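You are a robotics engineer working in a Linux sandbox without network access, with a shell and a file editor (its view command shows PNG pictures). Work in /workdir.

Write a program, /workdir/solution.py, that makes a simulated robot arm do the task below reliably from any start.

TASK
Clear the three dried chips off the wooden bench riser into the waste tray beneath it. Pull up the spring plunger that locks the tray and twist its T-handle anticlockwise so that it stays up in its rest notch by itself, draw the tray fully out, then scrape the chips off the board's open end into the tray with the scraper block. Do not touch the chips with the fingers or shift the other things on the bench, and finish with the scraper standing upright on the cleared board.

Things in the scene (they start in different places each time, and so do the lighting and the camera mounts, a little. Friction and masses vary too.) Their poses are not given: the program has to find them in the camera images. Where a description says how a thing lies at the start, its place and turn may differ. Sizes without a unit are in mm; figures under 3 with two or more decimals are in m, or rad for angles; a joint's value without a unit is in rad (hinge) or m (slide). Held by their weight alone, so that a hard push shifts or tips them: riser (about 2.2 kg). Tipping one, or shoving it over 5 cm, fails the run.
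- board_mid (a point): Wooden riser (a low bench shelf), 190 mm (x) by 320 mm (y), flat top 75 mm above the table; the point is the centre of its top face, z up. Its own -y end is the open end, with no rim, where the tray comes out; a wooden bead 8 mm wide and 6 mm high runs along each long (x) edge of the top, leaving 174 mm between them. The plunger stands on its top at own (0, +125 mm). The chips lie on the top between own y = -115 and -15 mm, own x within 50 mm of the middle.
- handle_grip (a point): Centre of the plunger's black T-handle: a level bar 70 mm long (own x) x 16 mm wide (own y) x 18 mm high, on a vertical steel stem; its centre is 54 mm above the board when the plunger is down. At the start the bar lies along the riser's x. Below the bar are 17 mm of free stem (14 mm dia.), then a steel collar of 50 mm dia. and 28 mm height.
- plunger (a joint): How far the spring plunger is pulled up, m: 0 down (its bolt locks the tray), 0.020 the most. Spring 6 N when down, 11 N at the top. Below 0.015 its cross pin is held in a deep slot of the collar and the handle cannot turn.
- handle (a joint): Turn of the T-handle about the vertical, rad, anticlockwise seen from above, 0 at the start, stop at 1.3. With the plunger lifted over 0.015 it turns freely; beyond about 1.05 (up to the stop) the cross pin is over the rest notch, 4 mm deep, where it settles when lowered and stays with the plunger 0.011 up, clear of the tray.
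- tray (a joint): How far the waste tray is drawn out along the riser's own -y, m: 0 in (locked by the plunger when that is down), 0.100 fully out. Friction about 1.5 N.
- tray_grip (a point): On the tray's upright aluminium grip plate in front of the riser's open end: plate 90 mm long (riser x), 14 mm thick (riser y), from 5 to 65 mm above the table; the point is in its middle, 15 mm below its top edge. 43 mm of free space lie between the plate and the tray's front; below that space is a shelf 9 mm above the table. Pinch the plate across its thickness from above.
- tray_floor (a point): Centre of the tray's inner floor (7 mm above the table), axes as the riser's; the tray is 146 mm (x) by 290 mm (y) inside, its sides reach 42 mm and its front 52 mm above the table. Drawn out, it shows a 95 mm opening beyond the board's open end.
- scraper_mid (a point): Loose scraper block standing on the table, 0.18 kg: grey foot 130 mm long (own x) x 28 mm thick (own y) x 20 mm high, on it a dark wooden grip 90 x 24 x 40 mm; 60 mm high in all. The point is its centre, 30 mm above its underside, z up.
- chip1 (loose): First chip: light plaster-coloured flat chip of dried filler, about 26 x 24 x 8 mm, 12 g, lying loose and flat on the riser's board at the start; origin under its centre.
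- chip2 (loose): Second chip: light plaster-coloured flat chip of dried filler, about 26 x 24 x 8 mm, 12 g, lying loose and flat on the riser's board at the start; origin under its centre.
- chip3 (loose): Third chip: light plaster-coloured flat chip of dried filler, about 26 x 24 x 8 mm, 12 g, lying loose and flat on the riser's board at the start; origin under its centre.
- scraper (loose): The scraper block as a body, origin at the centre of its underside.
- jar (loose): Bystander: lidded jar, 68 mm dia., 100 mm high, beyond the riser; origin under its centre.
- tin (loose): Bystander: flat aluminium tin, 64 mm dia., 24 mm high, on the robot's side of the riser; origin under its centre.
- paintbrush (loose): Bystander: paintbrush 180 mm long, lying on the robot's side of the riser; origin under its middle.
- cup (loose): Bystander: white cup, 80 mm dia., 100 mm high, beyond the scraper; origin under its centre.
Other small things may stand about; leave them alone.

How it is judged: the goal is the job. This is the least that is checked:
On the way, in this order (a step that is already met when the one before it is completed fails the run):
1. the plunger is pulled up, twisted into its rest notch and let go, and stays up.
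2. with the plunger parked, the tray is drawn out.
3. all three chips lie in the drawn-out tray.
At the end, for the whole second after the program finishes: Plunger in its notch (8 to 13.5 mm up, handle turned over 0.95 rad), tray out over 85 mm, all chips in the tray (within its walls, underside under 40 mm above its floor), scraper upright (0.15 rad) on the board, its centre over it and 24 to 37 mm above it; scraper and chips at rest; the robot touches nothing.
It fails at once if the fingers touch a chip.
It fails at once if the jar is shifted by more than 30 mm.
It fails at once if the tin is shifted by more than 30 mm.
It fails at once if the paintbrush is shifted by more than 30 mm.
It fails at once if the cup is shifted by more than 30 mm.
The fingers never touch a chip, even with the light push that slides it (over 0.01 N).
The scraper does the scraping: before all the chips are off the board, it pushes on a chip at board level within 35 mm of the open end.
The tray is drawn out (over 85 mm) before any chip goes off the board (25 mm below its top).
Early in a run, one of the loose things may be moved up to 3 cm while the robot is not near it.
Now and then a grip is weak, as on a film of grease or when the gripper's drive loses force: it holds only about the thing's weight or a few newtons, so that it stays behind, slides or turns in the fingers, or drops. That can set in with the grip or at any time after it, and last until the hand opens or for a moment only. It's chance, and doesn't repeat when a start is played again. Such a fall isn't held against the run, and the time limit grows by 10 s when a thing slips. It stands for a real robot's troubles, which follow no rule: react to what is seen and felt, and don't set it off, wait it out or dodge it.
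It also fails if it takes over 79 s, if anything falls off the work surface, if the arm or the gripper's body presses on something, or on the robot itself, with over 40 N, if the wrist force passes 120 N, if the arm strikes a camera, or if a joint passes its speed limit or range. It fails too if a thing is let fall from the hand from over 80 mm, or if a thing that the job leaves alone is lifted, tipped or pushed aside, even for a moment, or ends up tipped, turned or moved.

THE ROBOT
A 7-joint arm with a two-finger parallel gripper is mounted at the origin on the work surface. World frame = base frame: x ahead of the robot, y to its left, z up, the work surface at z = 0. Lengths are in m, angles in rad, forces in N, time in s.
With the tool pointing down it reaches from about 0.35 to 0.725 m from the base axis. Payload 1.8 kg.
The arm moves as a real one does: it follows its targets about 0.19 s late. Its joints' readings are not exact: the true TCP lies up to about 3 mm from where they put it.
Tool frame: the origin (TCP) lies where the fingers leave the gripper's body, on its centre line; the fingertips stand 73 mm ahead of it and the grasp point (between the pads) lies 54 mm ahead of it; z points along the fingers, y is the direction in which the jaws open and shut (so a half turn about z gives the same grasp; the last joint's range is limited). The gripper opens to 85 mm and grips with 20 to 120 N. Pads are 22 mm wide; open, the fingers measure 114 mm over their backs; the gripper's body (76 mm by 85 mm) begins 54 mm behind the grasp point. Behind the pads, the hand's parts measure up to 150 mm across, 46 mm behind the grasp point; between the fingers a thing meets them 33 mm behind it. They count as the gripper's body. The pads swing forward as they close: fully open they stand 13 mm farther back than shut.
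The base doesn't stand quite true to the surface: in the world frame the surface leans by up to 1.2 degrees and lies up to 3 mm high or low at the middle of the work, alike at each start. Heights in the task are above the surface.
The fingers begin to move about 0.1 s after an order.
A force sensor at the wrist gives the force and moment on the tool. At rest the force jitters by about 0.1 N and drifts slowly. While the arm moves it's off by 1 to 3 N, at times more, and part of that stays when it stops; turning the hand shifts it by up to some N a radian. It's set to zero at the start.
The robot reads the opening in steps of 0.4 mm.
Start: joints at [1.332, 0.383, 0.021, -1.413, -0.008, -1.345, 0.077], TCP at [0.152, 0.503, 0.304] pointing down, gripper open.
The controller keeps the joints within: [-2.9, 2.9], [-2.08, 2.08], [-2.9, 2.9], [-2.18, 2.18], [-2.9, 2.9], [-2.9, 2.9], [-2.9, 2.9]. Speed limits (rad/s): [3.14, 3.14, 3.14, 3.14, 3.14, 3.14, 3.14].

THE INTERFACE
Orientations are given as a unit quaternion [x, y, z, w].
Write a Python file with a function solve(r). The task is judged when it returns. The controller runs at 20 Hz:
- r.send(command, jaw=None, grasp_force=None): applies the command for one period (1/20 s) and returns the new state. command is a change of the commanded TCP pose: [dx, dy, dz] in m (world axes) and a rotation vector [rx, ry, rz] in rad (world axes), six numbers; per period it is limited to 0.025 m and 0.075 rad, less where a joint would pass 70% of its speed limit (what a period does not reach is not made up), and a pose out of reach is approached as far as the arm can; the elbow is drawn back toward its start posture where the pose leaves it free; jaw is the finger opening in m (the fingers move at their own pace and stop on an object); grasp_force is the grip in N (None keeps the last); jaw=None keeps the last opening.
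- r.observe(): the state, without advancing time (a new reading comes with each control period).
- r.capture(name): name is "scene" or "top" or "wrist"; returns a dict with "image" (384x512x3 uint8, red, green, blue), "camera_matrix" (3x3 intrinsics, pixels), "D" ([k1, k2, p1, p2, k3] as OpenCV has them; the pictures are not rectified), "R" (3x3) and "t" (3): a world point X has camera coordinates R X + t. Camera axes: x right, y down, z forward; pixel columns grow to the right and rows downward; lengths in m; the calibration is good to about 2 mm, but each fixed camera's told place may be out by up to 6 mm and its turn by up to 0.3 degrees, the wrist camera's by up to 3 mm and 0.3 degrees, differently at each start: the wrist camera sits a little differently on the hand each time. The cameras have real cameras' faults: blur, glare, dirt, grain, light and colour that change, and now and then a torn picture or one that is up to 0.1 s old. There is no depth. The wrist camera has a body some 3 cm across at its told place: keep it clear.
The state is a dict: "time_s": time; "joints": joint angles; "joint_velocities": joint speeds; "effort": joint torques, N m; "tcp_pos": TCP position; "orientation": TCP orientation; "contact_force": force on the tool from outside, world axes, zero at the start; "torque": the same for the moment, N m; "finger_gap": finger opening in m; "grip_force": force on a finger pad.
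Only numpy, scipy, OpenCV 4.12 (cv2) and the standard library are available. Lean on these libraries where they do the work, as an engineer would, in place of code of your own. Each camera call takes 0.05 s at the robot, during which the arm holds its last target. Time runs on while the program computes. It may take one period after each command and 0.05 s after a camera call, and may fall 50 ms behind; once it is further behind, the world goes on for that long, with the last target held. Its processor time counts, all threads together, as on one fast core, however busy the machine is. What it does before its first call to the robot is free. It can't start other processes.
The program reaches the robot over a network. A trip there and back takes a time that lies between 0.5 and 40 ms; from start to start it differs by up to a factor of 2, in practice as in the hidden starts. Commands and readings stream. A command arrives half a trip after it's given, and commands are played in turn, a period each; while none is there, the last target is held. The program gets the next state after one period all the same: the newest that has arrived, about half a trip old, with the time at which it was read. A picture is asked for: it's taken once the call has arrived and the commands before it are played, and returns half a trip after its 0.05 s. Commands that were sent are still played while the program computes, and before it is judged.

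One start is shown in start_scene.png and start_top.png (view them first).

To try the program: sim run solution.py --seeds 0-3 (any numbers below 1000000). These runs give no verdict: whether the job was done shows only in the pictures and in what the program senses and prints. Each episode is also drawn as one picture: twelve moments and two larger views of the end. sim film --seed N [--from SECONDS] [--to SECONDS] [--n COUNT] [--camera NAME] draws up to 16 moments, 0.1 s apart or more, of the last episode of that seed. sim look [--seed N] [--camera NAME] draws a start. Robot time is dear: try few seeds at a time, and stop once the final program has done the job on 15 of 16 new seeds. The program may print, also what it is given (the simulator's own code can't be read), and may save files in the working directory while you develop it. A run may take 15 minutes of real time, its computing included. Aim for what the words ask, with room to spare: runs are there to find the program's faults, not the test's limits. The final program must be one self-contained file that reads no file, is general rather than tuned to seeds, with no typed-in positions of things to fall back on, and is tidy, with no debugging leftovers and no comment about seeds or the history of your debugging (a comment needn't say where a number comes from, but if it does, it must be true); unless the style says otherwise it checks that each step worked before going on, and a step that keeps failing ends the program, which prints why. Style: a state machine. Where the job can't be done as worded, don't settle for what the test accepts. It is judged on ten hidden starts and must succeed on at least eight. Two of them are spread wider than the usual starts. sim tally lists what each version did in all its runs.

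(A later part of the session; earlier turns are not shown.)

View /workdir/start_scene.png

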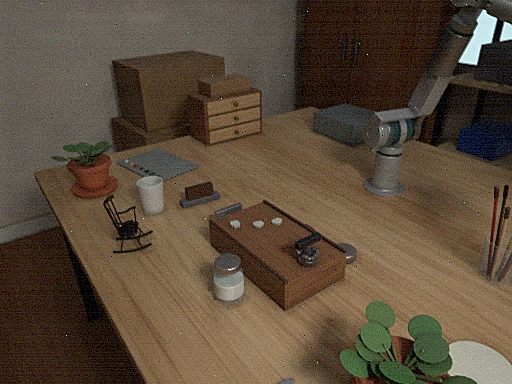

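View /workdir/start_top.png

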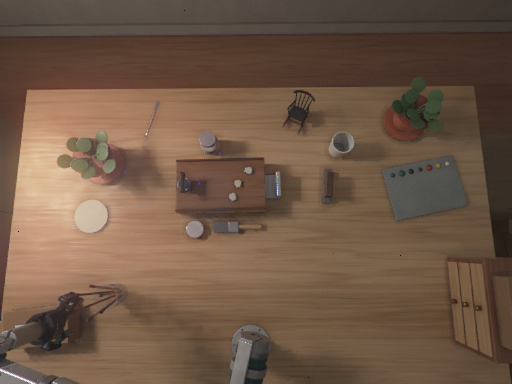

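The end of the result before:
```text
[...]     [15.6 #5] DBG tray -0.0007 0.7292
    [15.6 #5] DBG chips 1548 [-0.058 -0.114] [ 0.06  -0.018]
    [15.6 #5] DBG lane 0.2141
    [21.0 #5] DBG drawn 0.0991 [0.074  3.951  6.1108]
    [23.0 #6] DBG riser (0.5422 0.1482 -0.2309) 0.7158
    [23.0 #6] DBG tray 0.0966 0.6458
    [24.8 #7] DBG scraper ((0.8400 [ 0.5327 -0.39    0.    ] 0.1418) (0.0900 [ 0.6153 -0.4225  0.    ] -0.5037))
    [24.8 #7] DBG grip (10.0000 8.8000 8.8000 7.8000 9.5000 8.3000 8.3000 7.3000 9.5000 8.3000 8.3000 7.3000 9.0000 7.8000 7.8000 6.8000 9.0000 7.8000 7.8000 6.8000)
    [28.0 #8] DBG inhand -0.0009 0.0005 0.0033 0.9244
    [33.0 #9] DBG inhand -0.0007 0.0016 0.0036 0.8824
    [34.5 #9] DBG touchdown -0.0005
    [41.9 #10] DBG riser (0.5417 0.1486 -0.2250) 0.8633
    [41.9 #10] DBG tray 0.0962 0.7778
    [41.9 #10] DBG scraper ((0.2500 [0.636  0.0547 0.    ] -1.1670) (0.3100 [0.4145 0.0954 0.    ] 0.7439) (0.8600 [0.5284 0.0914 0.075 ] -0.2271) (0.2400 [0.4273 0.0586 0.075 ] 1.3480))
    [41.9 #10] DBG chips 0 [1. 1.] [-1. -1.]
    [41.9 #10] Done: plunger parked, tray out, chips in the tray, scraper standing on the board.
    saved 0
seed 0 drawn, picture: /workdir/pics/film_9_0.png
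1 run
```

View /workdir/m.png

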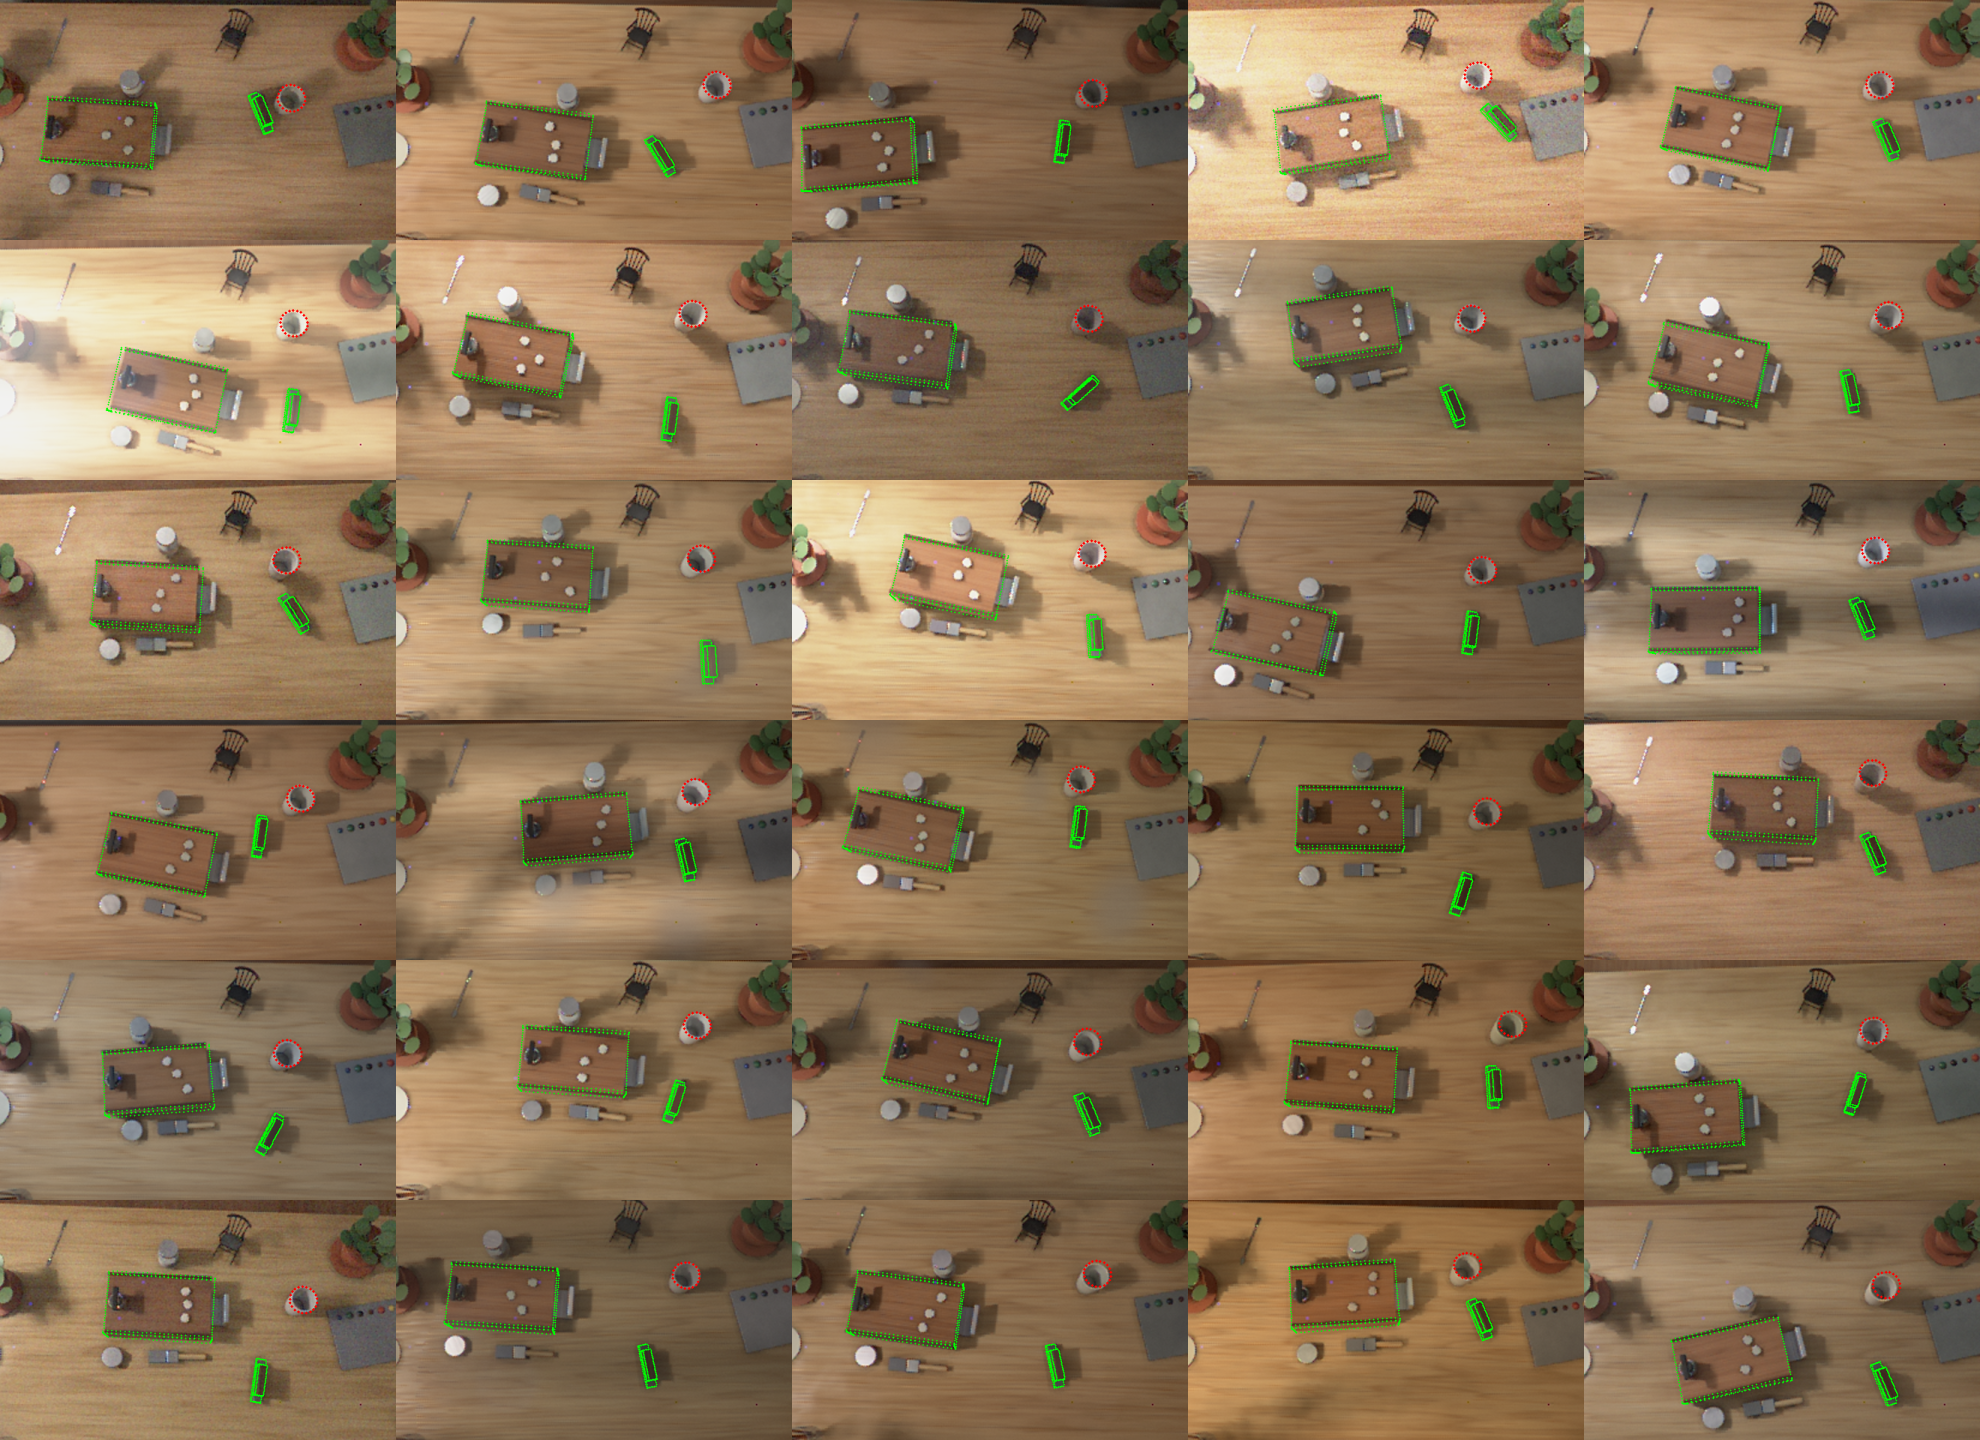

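View /workdir/pics/film_9_0.png

```bash
cd /workdir; cat > tr.py <<'E'
import sys
exec(open('dv.py').read())
D,L,log=pickle.load(open(f'd/r{sys.argv[1]}.pkl','rb'))
np.set_printoptions(precision=2)
st=int(sys.argv[4]) if len(sys.argv)>4 else 2
for c,k,s in L[::st]:
    if float(sys.argv[2])<=s['time_s']<=float(sys.argv[3]):
        T=toolT(s);print(f"{s['time_s']:.2f}",T[:3,3]*1000,f"{yaw_of(T):.3f}",s['contact_force'],s['torque'],f"{s['finger_gap']*1000:.1f} {s['grip_force']:.0f}")
E
cat > im.py <<'E'
import sys
exec(open('dv.py').read())
D,L,log=pickle.load(open(f'd/r{sys.argv[1]}.pkl','rb'))
ks=[int(a) for a in sys.argv[2:]] or range(len(D))
tile([big(D[k],1) for k in ks],4)
E
python3 tr.py 0 6.5 13; echo; python3 tr.py 0 17.5 21.6;echo;  python3 tr.py 0 33 40.5 4; python3 im.py 0
```

View /workdir/m.png

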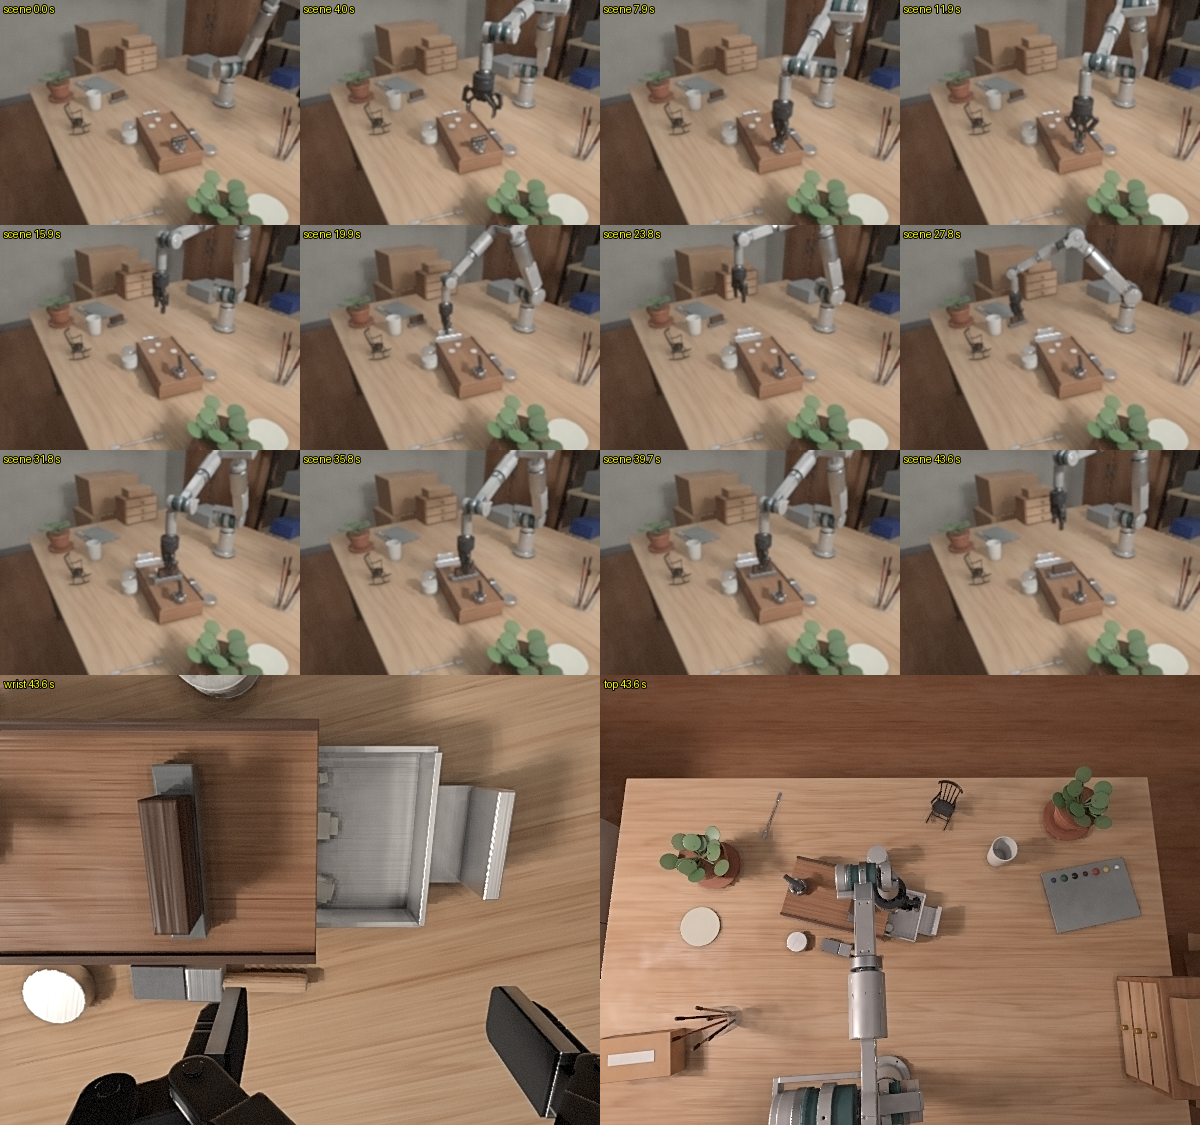

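```text
6.56 [571.5  267.43 186.47] -0.231 [ 3.52 -5.44  0.12] [-0.16 -0.13 -0.06] 44.9 0
6.66 [571.6  267.37 185.03] -0.231 [ 3.99 -4.96  0.49] [-0.16 -0.13 -0.05] 44.9 0
6.76 [571.56 267.46 184.16] -0.231 [ 3.78 -5.01  0.51] [-0.15 -0.12 -0.05] 44.9 0
6.86 [571.58 267.39 183.52] -0.231 [ 3.69 -5.05  0.39] [-0.17 -0.13 -0.06] 44.9 0
6.96 [571.61 267.59 183.18] -0.231 [ 3.72 -4.98  0.46] [-0.16 -0.12 -0.05] 44.9 0
7.06 [571.59 267.78 182.79] -0.231 [ 3.78 -5.    0.43] [-0.16 -0.12 -0.05] 44.9 0
7.16 [571.59 267.78 182.36] -0.230 [ 3.85 -4.84  0.61] [-0.16 -0.13 -0.05] 44.9 0
7.26 [571.64 267.89 183.18] -0.230 [ 3.76 -4.88  0.21] [-0.17 -0.13 -0.06] 44.9 0
7.36 [571.95 267.88 184.79] -0.230 [ 3.98 -5.21  0.46] [-0.17 -0.12 -0.05] 44.9 0
7.46 [571.94 268.02 185.67] -0.230 [ 3.83 -5.05  0.4 ] [-0.17 -0.12 -0.06] 44.9 0
7.56 [571.94 267.99 186.08] -0.230 [ 4.06 -5.11  0.33] [-0.15 -0.12 -0.06] 44.9 0
7.66 [571.95 268.01 186.34] -0.230 [ 4.01 -4.98  0.29] [-0.16 -0.13 -0.06] 44.9 0
7.76 [571.93 267.98 186.45] -0.230 [ 4.05 -4.96  0.23] [-0.16 -0.13 -0.05] 40.2 0
7.86 [571.92 267.96 186.46] -0.230 [ 4.01 -5.07  0.25] [-0.16 -0.15 -0.05] 25.6 0
7.96 [571.81 267.71 186.69] -0.230 [ 3.21 -5.5   1.02] [-0.13 -0.2  -0.04] 15.0 61
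8.06 [571.84 267.74 186.72] -0.230 [ 3.97 -5.33  0.68] [-0.14 -0.14 -0.05] 15.0 61
8.16 [571.86 267.74 186.73] -0.230 [ 3.83 -5.43  0.71] [-0.15 -0.13 -0.05] 15.0 61
8.26 [571.9  267.71 186.8 ] -0.230 [ 4.15 -5.69 -1.48] [-0.21 -0.16 -0.05] 15.0 61
8.36 [571.84 267.73 186.91] -0.230 [ 5.83 -5.54 -6.45] [-0.1  -0.54 -0.05] 15.0 60
8.46 [570.71 267.75 187.92] -0.225 [ 6.22 -4.67 -7.4 ] [ 0.03 -0.71 -0.03] 15.0 60
8.56 [569.33 267.89 190.32] -0.223 [ 5.15 -5.08 -8.49] [-0.01 -0.55 -0.02] 15.0 60
8.66 [569.37 267.91 194.06] -0.225 [ 3.94 -5.95 -9.57] [-0.11 -0.3   0.01] 15.0 59
8.76 [569.41 267.92 197.47] -0.226 [  3.79  -5.56 -10.12] [-0.17 -0.19  0.05] 15.0 59
8.86 [569.44 267.92 200.41] -0.227 [  3.11  -5.67 -10.91] [-0.16 -0.18  0.07] 15.0 59
8.96 [569.82 267.91 202.12] -0.229 [  3.03  -6.05 -11.  ] [-0.17 -0.12  0.05] 15.0 59
9.06 [570.46 267.79 203.07] -0.230 [  2.79  -6.   -11.18] [-0.21 -0.06 -0.01] 15.0 59
9.16 [570.85 267.75 203.73] -0.231 [  3.01  -5.96 -11.34] [-0.22 -0.03 -0.05] 15.0 59
9.26 [571.21 267.74 204.37] -0.231 [  2.79  -6.15 -11.38] [-0.24  0.02 -0.06] 15.0 59
9.36 [571.46 267.69 204.89] -0.232 [  3.01  -5.97 -11.56] [-0.25  0.02 -0.07] 15.0 59
9.46 [571.61 267.71 205.2 ] -0.233 [  2.82  -6.29 -11.63] [-0.29  0.07 -0.07] 15.0 59
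9.56 [571.93 267.75 205.63] -0.220 [  2.92  -6.37 -11.83] [-0.33  0.09 -0.08] 15.0 59
9.66 [572.49 267.74 206.14] -0.190 [  3.05  -6.82 -11.75] [-0.35  0.11 -0.07] 15.0 59
9.76 [573.22 267.82 206.78] -0.149 [  3.03  -6.53 -12.02] [-0.4   0.15 -0.07] 15.0 59
9.86 [574.04 267.76 207.2 ] -0.095 [  3.25  -6.16 -12.52] [-0.34  0.07 -0.07] 15.0 59
9.96 [574.1  267.78 207.  ] -0.028 [  2.84  -5.92 -12.23] [-0.37  0.12 -0.06] 15.0 59
10.06 [574.1  267.74 206.64] 0.049 [  3.21  -4.89 -11.81] [-0.35  0.14 -0.07] 15.0 59
10.16 [574.14 267.66 206.18] 0.135 [  2.73  -4.64 -12.14] [-0.32  0.16 -0.07] 15.0 59
10.26 [574.17 267.64 205.75] 0.227 [  2.17  -4.58 -11.97] [-0.32  0.17 -0.07] 15.0 59
10.36 [574.17 267.59 205.38] 0.323 [  2.54  -4.72 -11.66] [-0.31  0.18 -0.06] 15.0 59
10.46 [574.19 267.53 205.2 ] 0.420 [  2.39  -3.78 -11.88] [-0.3   0.19 -0.06] 15.0 59
10.56 [574.25 267.46 205.1 ] 0.515 [  2.02  -3.68 -11.42] [-0.3   0.25 -0.04] 15.0 59
10.66 [574.3  267.3  205.01] 0.605 [  1.94  -3.55 -11.3 ] [-0.24  0.27 -0.04] 15.0 59
10.76 [574.49 267.27 205.04] 0.689 [  1.07  -2.93 -11.11] [-0.18  0.26 -0.04] 15.0 59
10.86 [574.59 267.16 205.03] 0.763 [  0.93  -2.34 -11.6 ] [-0.12  0.28 -0.05] 15.0 59
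10.96 [574.71 267.07 205.04] 0.827 [  1.35  -1.82 -11.83] [-0.12  0.29 -0.03] 15.0 59
11.06 [574.78 267.05 205.05] 0.879 [  0.99  -1.64 -11.53] [-0.12  0.29 -0.04] 15.0 59
11.16 [574.84 267.   205.04] 0.916 [  0.28  -1.32 -11.76] [-0.09  0.3  -0.02] 15.0 59
11.26 [574.76 266.98 204.81] 0.942 [  1.34  -1.11 -11.5 ] [ 0.03  0.09 -0.03] 15.0 59
11.36 [574.64 267.13 204.61] 0.957 [  1.89  -0.91 -11.48] [ 0.05  0.01 -0.02] 15.0 59
11.46 [574.55 267.06 204.31] 0.963 [  2.33  -0.95 -11.45] [ 0.04  0.   -0.02] 15.0 59
11.56 [574.42 267.06 204.21] 0.966 [  2.69  -0.75 -11.29] [ 0.08 -0.11 -0.  ] 15.0 59
11.66 [573.49 267.4  203.95] 0.969 [  2.63  -0.86 -11.03] [ 0.09 -0.09  0.01] 15.0 59
11.76 [572.45 267.84 203.38] 0.974 [  2.    -1.23 -10.62] [-0.01 -0.03  0.02] 15.0 59
11.86 [572.4  267.89 201.49] 0.974 [  2.28  -1.05 -10.44] [ 0.03 -0.11 -0.01] 15.0 59
11.96 [572.45 267.94 200.02] 0.974 [  3.09  -0.93 -10.31] [ 0.07 -0.21 -0.  ] 15.0 59
12.06 [572.22 268.08 198.92] 0.975 [  3.16  -0.68 -10.09] [ 0.07 -0.3   0.01] 15.0 59
12.16 [571.66 268.03 199.05] 0.979 [ 1.71 -0.71 -0.78] [-0.04 -0.05 -0.01] 19.7 0
12.26 [570.19 269.76 198.64] 0.975 [ 0.76  0.93 -0.86] [ 0.08  0.01 -0.01] 34.3 0
12.36 [571.03 268.79 199.14] 0.976 [ 1.81 -0.19  0.02] [-0.02 -0.05 -0.  ] 44.9 0
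12.46 [571.51 267.83 198.71] 0.973 [ 1.46 -0.35  0.43] [-0.02 -0.06 -0.  ] 44.9 0
12.56 [571.57 267.99 198.4 ] 0.971 [ 1.43 -0.23 -0.02] [ 0.   -0.03 -0.02] 44.9 0
12.66 [571.83 268.16 200.62] 0.971 [ 1.66 -0.47  0.22] [-0.01 -0.05  0.01] 44.9 0
12.76 [571.62 268.12 206.81] 0.970 [ 1.11 -0.41 -0.46] [-0.   -0.04 -0.01] 44.9 0
12.86 [572.25 268.08 219.89] 0.970 [ 1.23 -0.52  0.17] [-0.01 -0.04 -0.02] 44.9 0
12.96 [572.45 268.08 231.79] 0.970 [ 1.68 -0.62  0.92] [-0.02 -0.05 -0.02] 44.9 0

17.59 [494.91 -55.2  111.05] -0.227 [ 3.81 -5.09  0.22] [-0.17 -0.12 -0.05] 29.9 0
17.69 [494.93 -55.25 110.65] -0.227 [ 3.63 -5.1   0.39] [-0.16 -0.12 -0.05] 29.9 0
17.79 [494.82 -55.26 109.74] -0.227 [ 3.69 -5.08  0.34] [-0.16 -0.12 -0.05] 29.9 0
17.89 [494.75 -55.31 109.23] -0.227 [ 3.8  -4.8   0.37] [-0.18 -0.12 -0.04] 29.9 0
17.99 [494.75 -55.33 109.01] -0.227 [ 3.84 -4.92  0.47] [-0.17 -0.12 -0.06] 29.9 0
18.09 [494.7  -55.35 108.78] -0.227 [ 3.76 -5.07  0.52] [-0.17 -0.14 -0.04] 25.2 0
18.19 [494.4  -57.08 108.87] -0.230 [ 3.34 -7.    0.63] [-0.11 -0.1  -0.04] 13.4 42
18.29 [494.44 -57.09 108.81] -0.230 [ 2.16 -6.44  4.95] [-0.09  0.13 -0.06] 13.4 43
18.39 [494.51 -57.07 108.8 ] -0.230 [ 0.77 -6.67  7.77] [-0.08  0.33 -0.05] 13.4 43
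18.49 [494.51 -57.07 108.74] -0.230 [ 0.32 -6.26 10.45] [ 0.01  0.37 -0.07] 13.4 43
18.59 [494.5  -57.19 108.73] -0.230 [ 0.36 -5.17 11.58] [ 0.04  0.37 -0.04] 13.4 44
18.69 [494.41 -57.41 108.74] -0.229 [ 1.89 -3.13 10.6 ] [ 0.06  0.13 -0.08] 13.4 44
18.79 [493.92 -59.41 108.73] -0.227 [ 2.44 -1.38 11.22] [-0.02  0.13 -0.2 ] 13.4 44
18.89 [492.13 -67.05 108.72] -0.227 [ 2.13 -2.18 11.07] [-0.    0.15 -0.21] 13.4 44
18.99 [490.34 -74.53 108.72] -0.227 [ 1.51 -2.3  11.06] [-0.    0.19 -0.19] 13.4 44
19.09 [488.5  -82.28 108.71] -0.227 [ 1.05 -2.23 11.19] [ 0.02  0.21 -0.18] 13.4 44
19.19 [486.66 -90.07 108.72] -0.227 [ 0.47 -1.7  11.89] [ 0.03  0.24 -0.19] 13.4 44
19.29 [484.76 -97.91 108.69] -0.227 [ 0.31 -1.92 11.74] [ 0.04  0.28 -0.16] 13.4 44
19.39 [ 482.92 -105.74  108.72] -0.228 [ 0.3  -1.69 11.88] [ 0.05  0.3  -0.17] 13.4 44
19.49 [ 481.06 -113.59  108.72] -0.228 [ 0.13 -1.74 12.42] [ 0.08  0.35 -0.17] 13.4 44
19.59 [ 479.43 -121.56  108.76] -0.227 [ 0.99 -1.56 12.05] [ 0.09  0.22 -0.15] 13.4 44
19.69 [ 477.51 -129.41  108.71] -0.227 [ 1.02 -2.21 12.67] [ 0.09  0.17 -0.16] 13.4 44
19.79 [ 475.85 -136.19  108.7 ] -0.227 [ 1.42 -2.75 12.95] [ 0.11  0.08 -0.15] 13.4 44
19.89 [ 474.95 -139.81  108.71] -0.227 [ 1.75 -3.   13.04] [ 0.1   0.03 -0.14] 13.4 44
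19.99 [ 474.67 -141.18  108.74] -0.227 [ 1.95 -2.75 13.13] [ 0.08  0.08 -0.16] 13.4 44
20.09 [ 474.51 -141.81  108.73] -0.227 [ 1.55 -2.5  13.05] [ 0.07  0.12 -0.16] 13.4 44
20.19 [ 474.37 -142.53  108.7 ] -0.227 [ 1.25 -2.35 13.3 ] [ 0.09  0.17 -0.16] 13.4 44
20.29 [ 474.05 -143.68  108.71] -0.227 [ 1.04 -2.42 13.24] [ 0.09  0.2  -0.15] 13.4 44
20.39 [ 473.74 -145.06  108.71] -0.227 [ 1.01 -2.44 13.5 ] [ 0.1   0.21 -0.16] 13.4 44
20.49 [ 473.39 -146.44  108.69] -0.227 [ 0.87 -2.45 13.35] [ 0.12  0.21 -0.16] 13.4 44
20.59 [ 473.05 -147.89  108.67] -0.227 [ 1.37 -2.44 13.53] [ 0.13  0.2  -0.15] 13.4 44
20.69 [ 472.68 -149.38  108.68] -0.227 [ 1.38 -2.41 13.71] [ 0.13  0.19 -0.15] 13.4 44
20.79 [ 472.34 -150.81  108.67] -0.227 [ 1.16 -2.6  13.88] [ 0.13  0.16 -0.16] 13.4 44
20.89 [ 472.07 -151.95  108.68] -0.227 [ 1.18 -2.8  13.84] [ 0.13  0.17 -0.14] 13.4 44
20.99 [ 471.96 -152.47  108.69] -0.227 [ 0.94 -2.57 13.8 ] [ 0.13  0.22 -0.14] 13.4 44
21.09 [ 471.89 -152.71  108.67] -0.227 [ 0.81 -2.48 13.75] [ 0.14  0.26 -0.16] 13.4 44
21.19 [ 472.7  -153.17  108.06] -0.229 [ 4.36 -3.51  2.05] [-0.04 -0.15 -0.06] 25.2 0
21.29 [ 472.11 -155.77  107.87] -0.232 [ 4.16 -3.28  0.52] [-0.07 -0.16 -0.05] 29.9 0
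21.39 [ 471.33 -156.72  107.83] -0.229 [ 3.81 -5.05  0.51] [-0.18 -0.14 -0.05] 29.9 0
21.49 [ 470.78 -156.32  108.32] -0.229 [ 3.79 -4.94 -0.38] [-0.17 -0.15 -0.05] 29.9 0
21.59 [ 468.68 -155.75  114.25] -0.229 [ 3.68 -4.63 -0.95] [-0.14 -0.13 -0.05] 29.9 0

33.17 [544.69 155.8  188.56] -0.231 [ 3.89 -5.14 -1.27] [-0.15 -0.13 -0.04] 22.9 78
33.37 [544.65 155.76 188.28] -0.230 [ 3.84 -5.32 -1.16] [-0.16 -0.14 -0.05] 22.9 78
33.57 [545.45 156.01 186.28] -0.230 [ 4.07 -5.13 -1.27] [-0.16 -0.14 -0.06] 22.9 78
33.77 [545.14 156.   182.46] -0.230 [ 4.19 -5.11 -1.44] [-0.16 -0.12 -0.06] 22.9 78
33.97 [544.97 155.92 178.81] -0.230 [ 3.72 -5.22 -1.24] [-0.16 -0.12 -0.05] 22.9 78
34.17 [544.89 155.87 175.15] -0.230 [ 3.77 -5.2  -1.41] [-0.17 -0.13 -0.05] 22.9 78
34.37 [545.05 155.8  174.56] -0.231 [ 3.79 -4.99  7.42] [ 0.04  0.29 -0.06] 22.9 79
34.57 [545.03 155.79 174.53] -0.231 [ 3.9  -4.96  7.29] [ 0.04  0.26 -0.07] 22.9 80
34.77 [545.01 155.79 174.53] -0.231 [ 4.82 -4.56  6.7 ] [ 0.08  0.07 -0.08] 22.9 79
34.97 [544.94 155.5  174.52] -0.229 [ 4.74 -4.15  6.47] [ 0.18  0.1  -0.12] 22.9 79
35.17 [541.89 150.95 174.53] -0.224 [ 5.5  -2.6   5.84] [ 0.3  -0.04 -0.14] 22.9 79
35.37 [538.84 139.71 174.49] -0.223 [ 4.67 -2.86  6.5 ] [ 0.26  0.08 -0.11] 22.9 79
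35.57 [536.16 128.03 174.49] -0.223 [ 4.64 -3.37  6.2 ] [ 0.24  0.08 -0.11] 22.9 79
35.77 [533.49 116.28 174.48] -0.223 [ 4.55 -3.08  5.76] [ 0.25  0.09 -0.11] 22.9 79
35.97 [530.8  104.64 174.49] -0.223 [ 4.46 -2.99  6.21] [ 0.26  0.07 -0.11] 22.9 79
36.17 [528.1   92.86 174.48] -0.223 [ 4.38 -2.89  5.87] [ 0.27  0.08 -0.1 ] 22.9 79
36.37 [525.44  81.13 174.48] -0.223 [ 4.18 -3.33  5.79] [ 0.25  0.07 -0.12] 22.9 79
36.57 [522.77  69.48 174.5 ] -0.223 [ 4.41 -2.7   5.97] [ 0.26  0.08 -0.11] 22.9 79
36.77 [520.08  57.71 174.5 ] -0.223 [ 4.28 -2.88  5.93] [ 0.26  0.06 -0.11] 22.9 79
36.97 [517.39  45.96 174.48] -0.223 [ 4.43 -2.83  5.74] [ 0.25  0.07 -0.1 ] 22.9 79
37.17 [514.66  34.17 174.49] -0.223 [ 4.3  -3.08  5.6 ] [ 0.24  0.05 -0.1 ] 22.9 79
37.37 [511.89  22.42 174.47] -0.223 [ 4.55 -2.78  6.03] [ 0.25  0.03 -0.09] 22.9 79
37.57 [509.57  12.67 174.47] -0.223 [ 4.23 -3.56  5.15] [ 0.27 -0.02 -0.08] 22.9 79
37.77 [509.29  10.63 174.47] -0.222 [ 3.51 -3.02  5.27] [ 0.22 -0.09 -0.05] 22.9 80
37.97 [509.25  10.21 174.46] -0.222 [ 3.85 -2.8   5.23] [ 0.23 -0.15 -0.05] 22.9 80
38.17 [508.9   10.88 174.56] -0.228 [ 3.9  -5.29  0.69] [-0.2  -0.18 -0.05] 22.9 80
38.37 [512.22  28.08 174.84] -0.237 [ 3.64 -5.07 -1.22] [-0.09 -0.14 -0.06] 22.9 79
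38.57 [518.18  48.32 175.71] -0.232 [ 3.57 -4.56 -1.31] [-0.13 -0.12 -0.05] 22.9 79
38.77 [523.01  67.66 176.27] -0.232 [ 4.11 -4.87 -1.52] [-0.14 -0.13 -0.06] 22.9 79
38.97 [526.86  84.69 176.6 ] -0.230 [ 4.12 -4.29 -1.42] [-0.12 -0.15 -0.06] 22.9 79
39.17 [527.89  89.91 176.78] -0.229 [ 3.61 -4.56 -1.46] [-0.14 -0.13 -0.05] 22.9 79
39.37 [528.33  88.79 176.67] -0.232 [ 3.62 -4.84 -1.28] [-0.14 -0.12 -0.06] 22.9 79
39.57 [529.    89.36 175.25] -0.230 [ 3.87 -4.99 -1.48] [-0.16 -0.15 -0.07] 22.9 79
39.77 [529.39  90.13 174.49] -0.230 [ 2.15 -5.11  6.23] [-0.08  0.31 -0.09] 22.9 80
39.97 [529.42  90.19 174.48] -0.229 [ 2.07 -5.21  6.42] [-0.13  0.36 -0.1 ] 22.9 80
40.17 [529.35  90.49 174.17] -0.229 [ 3.78 -4.58  1.01] [-0.14 -0.12 -0.05] 35.1 0
40.37 [529.23  90.62 174.08] -0.229 [ 3.76 -4.9   0.64] [-0.16 -0.12 -0.05] 42.2 0
```

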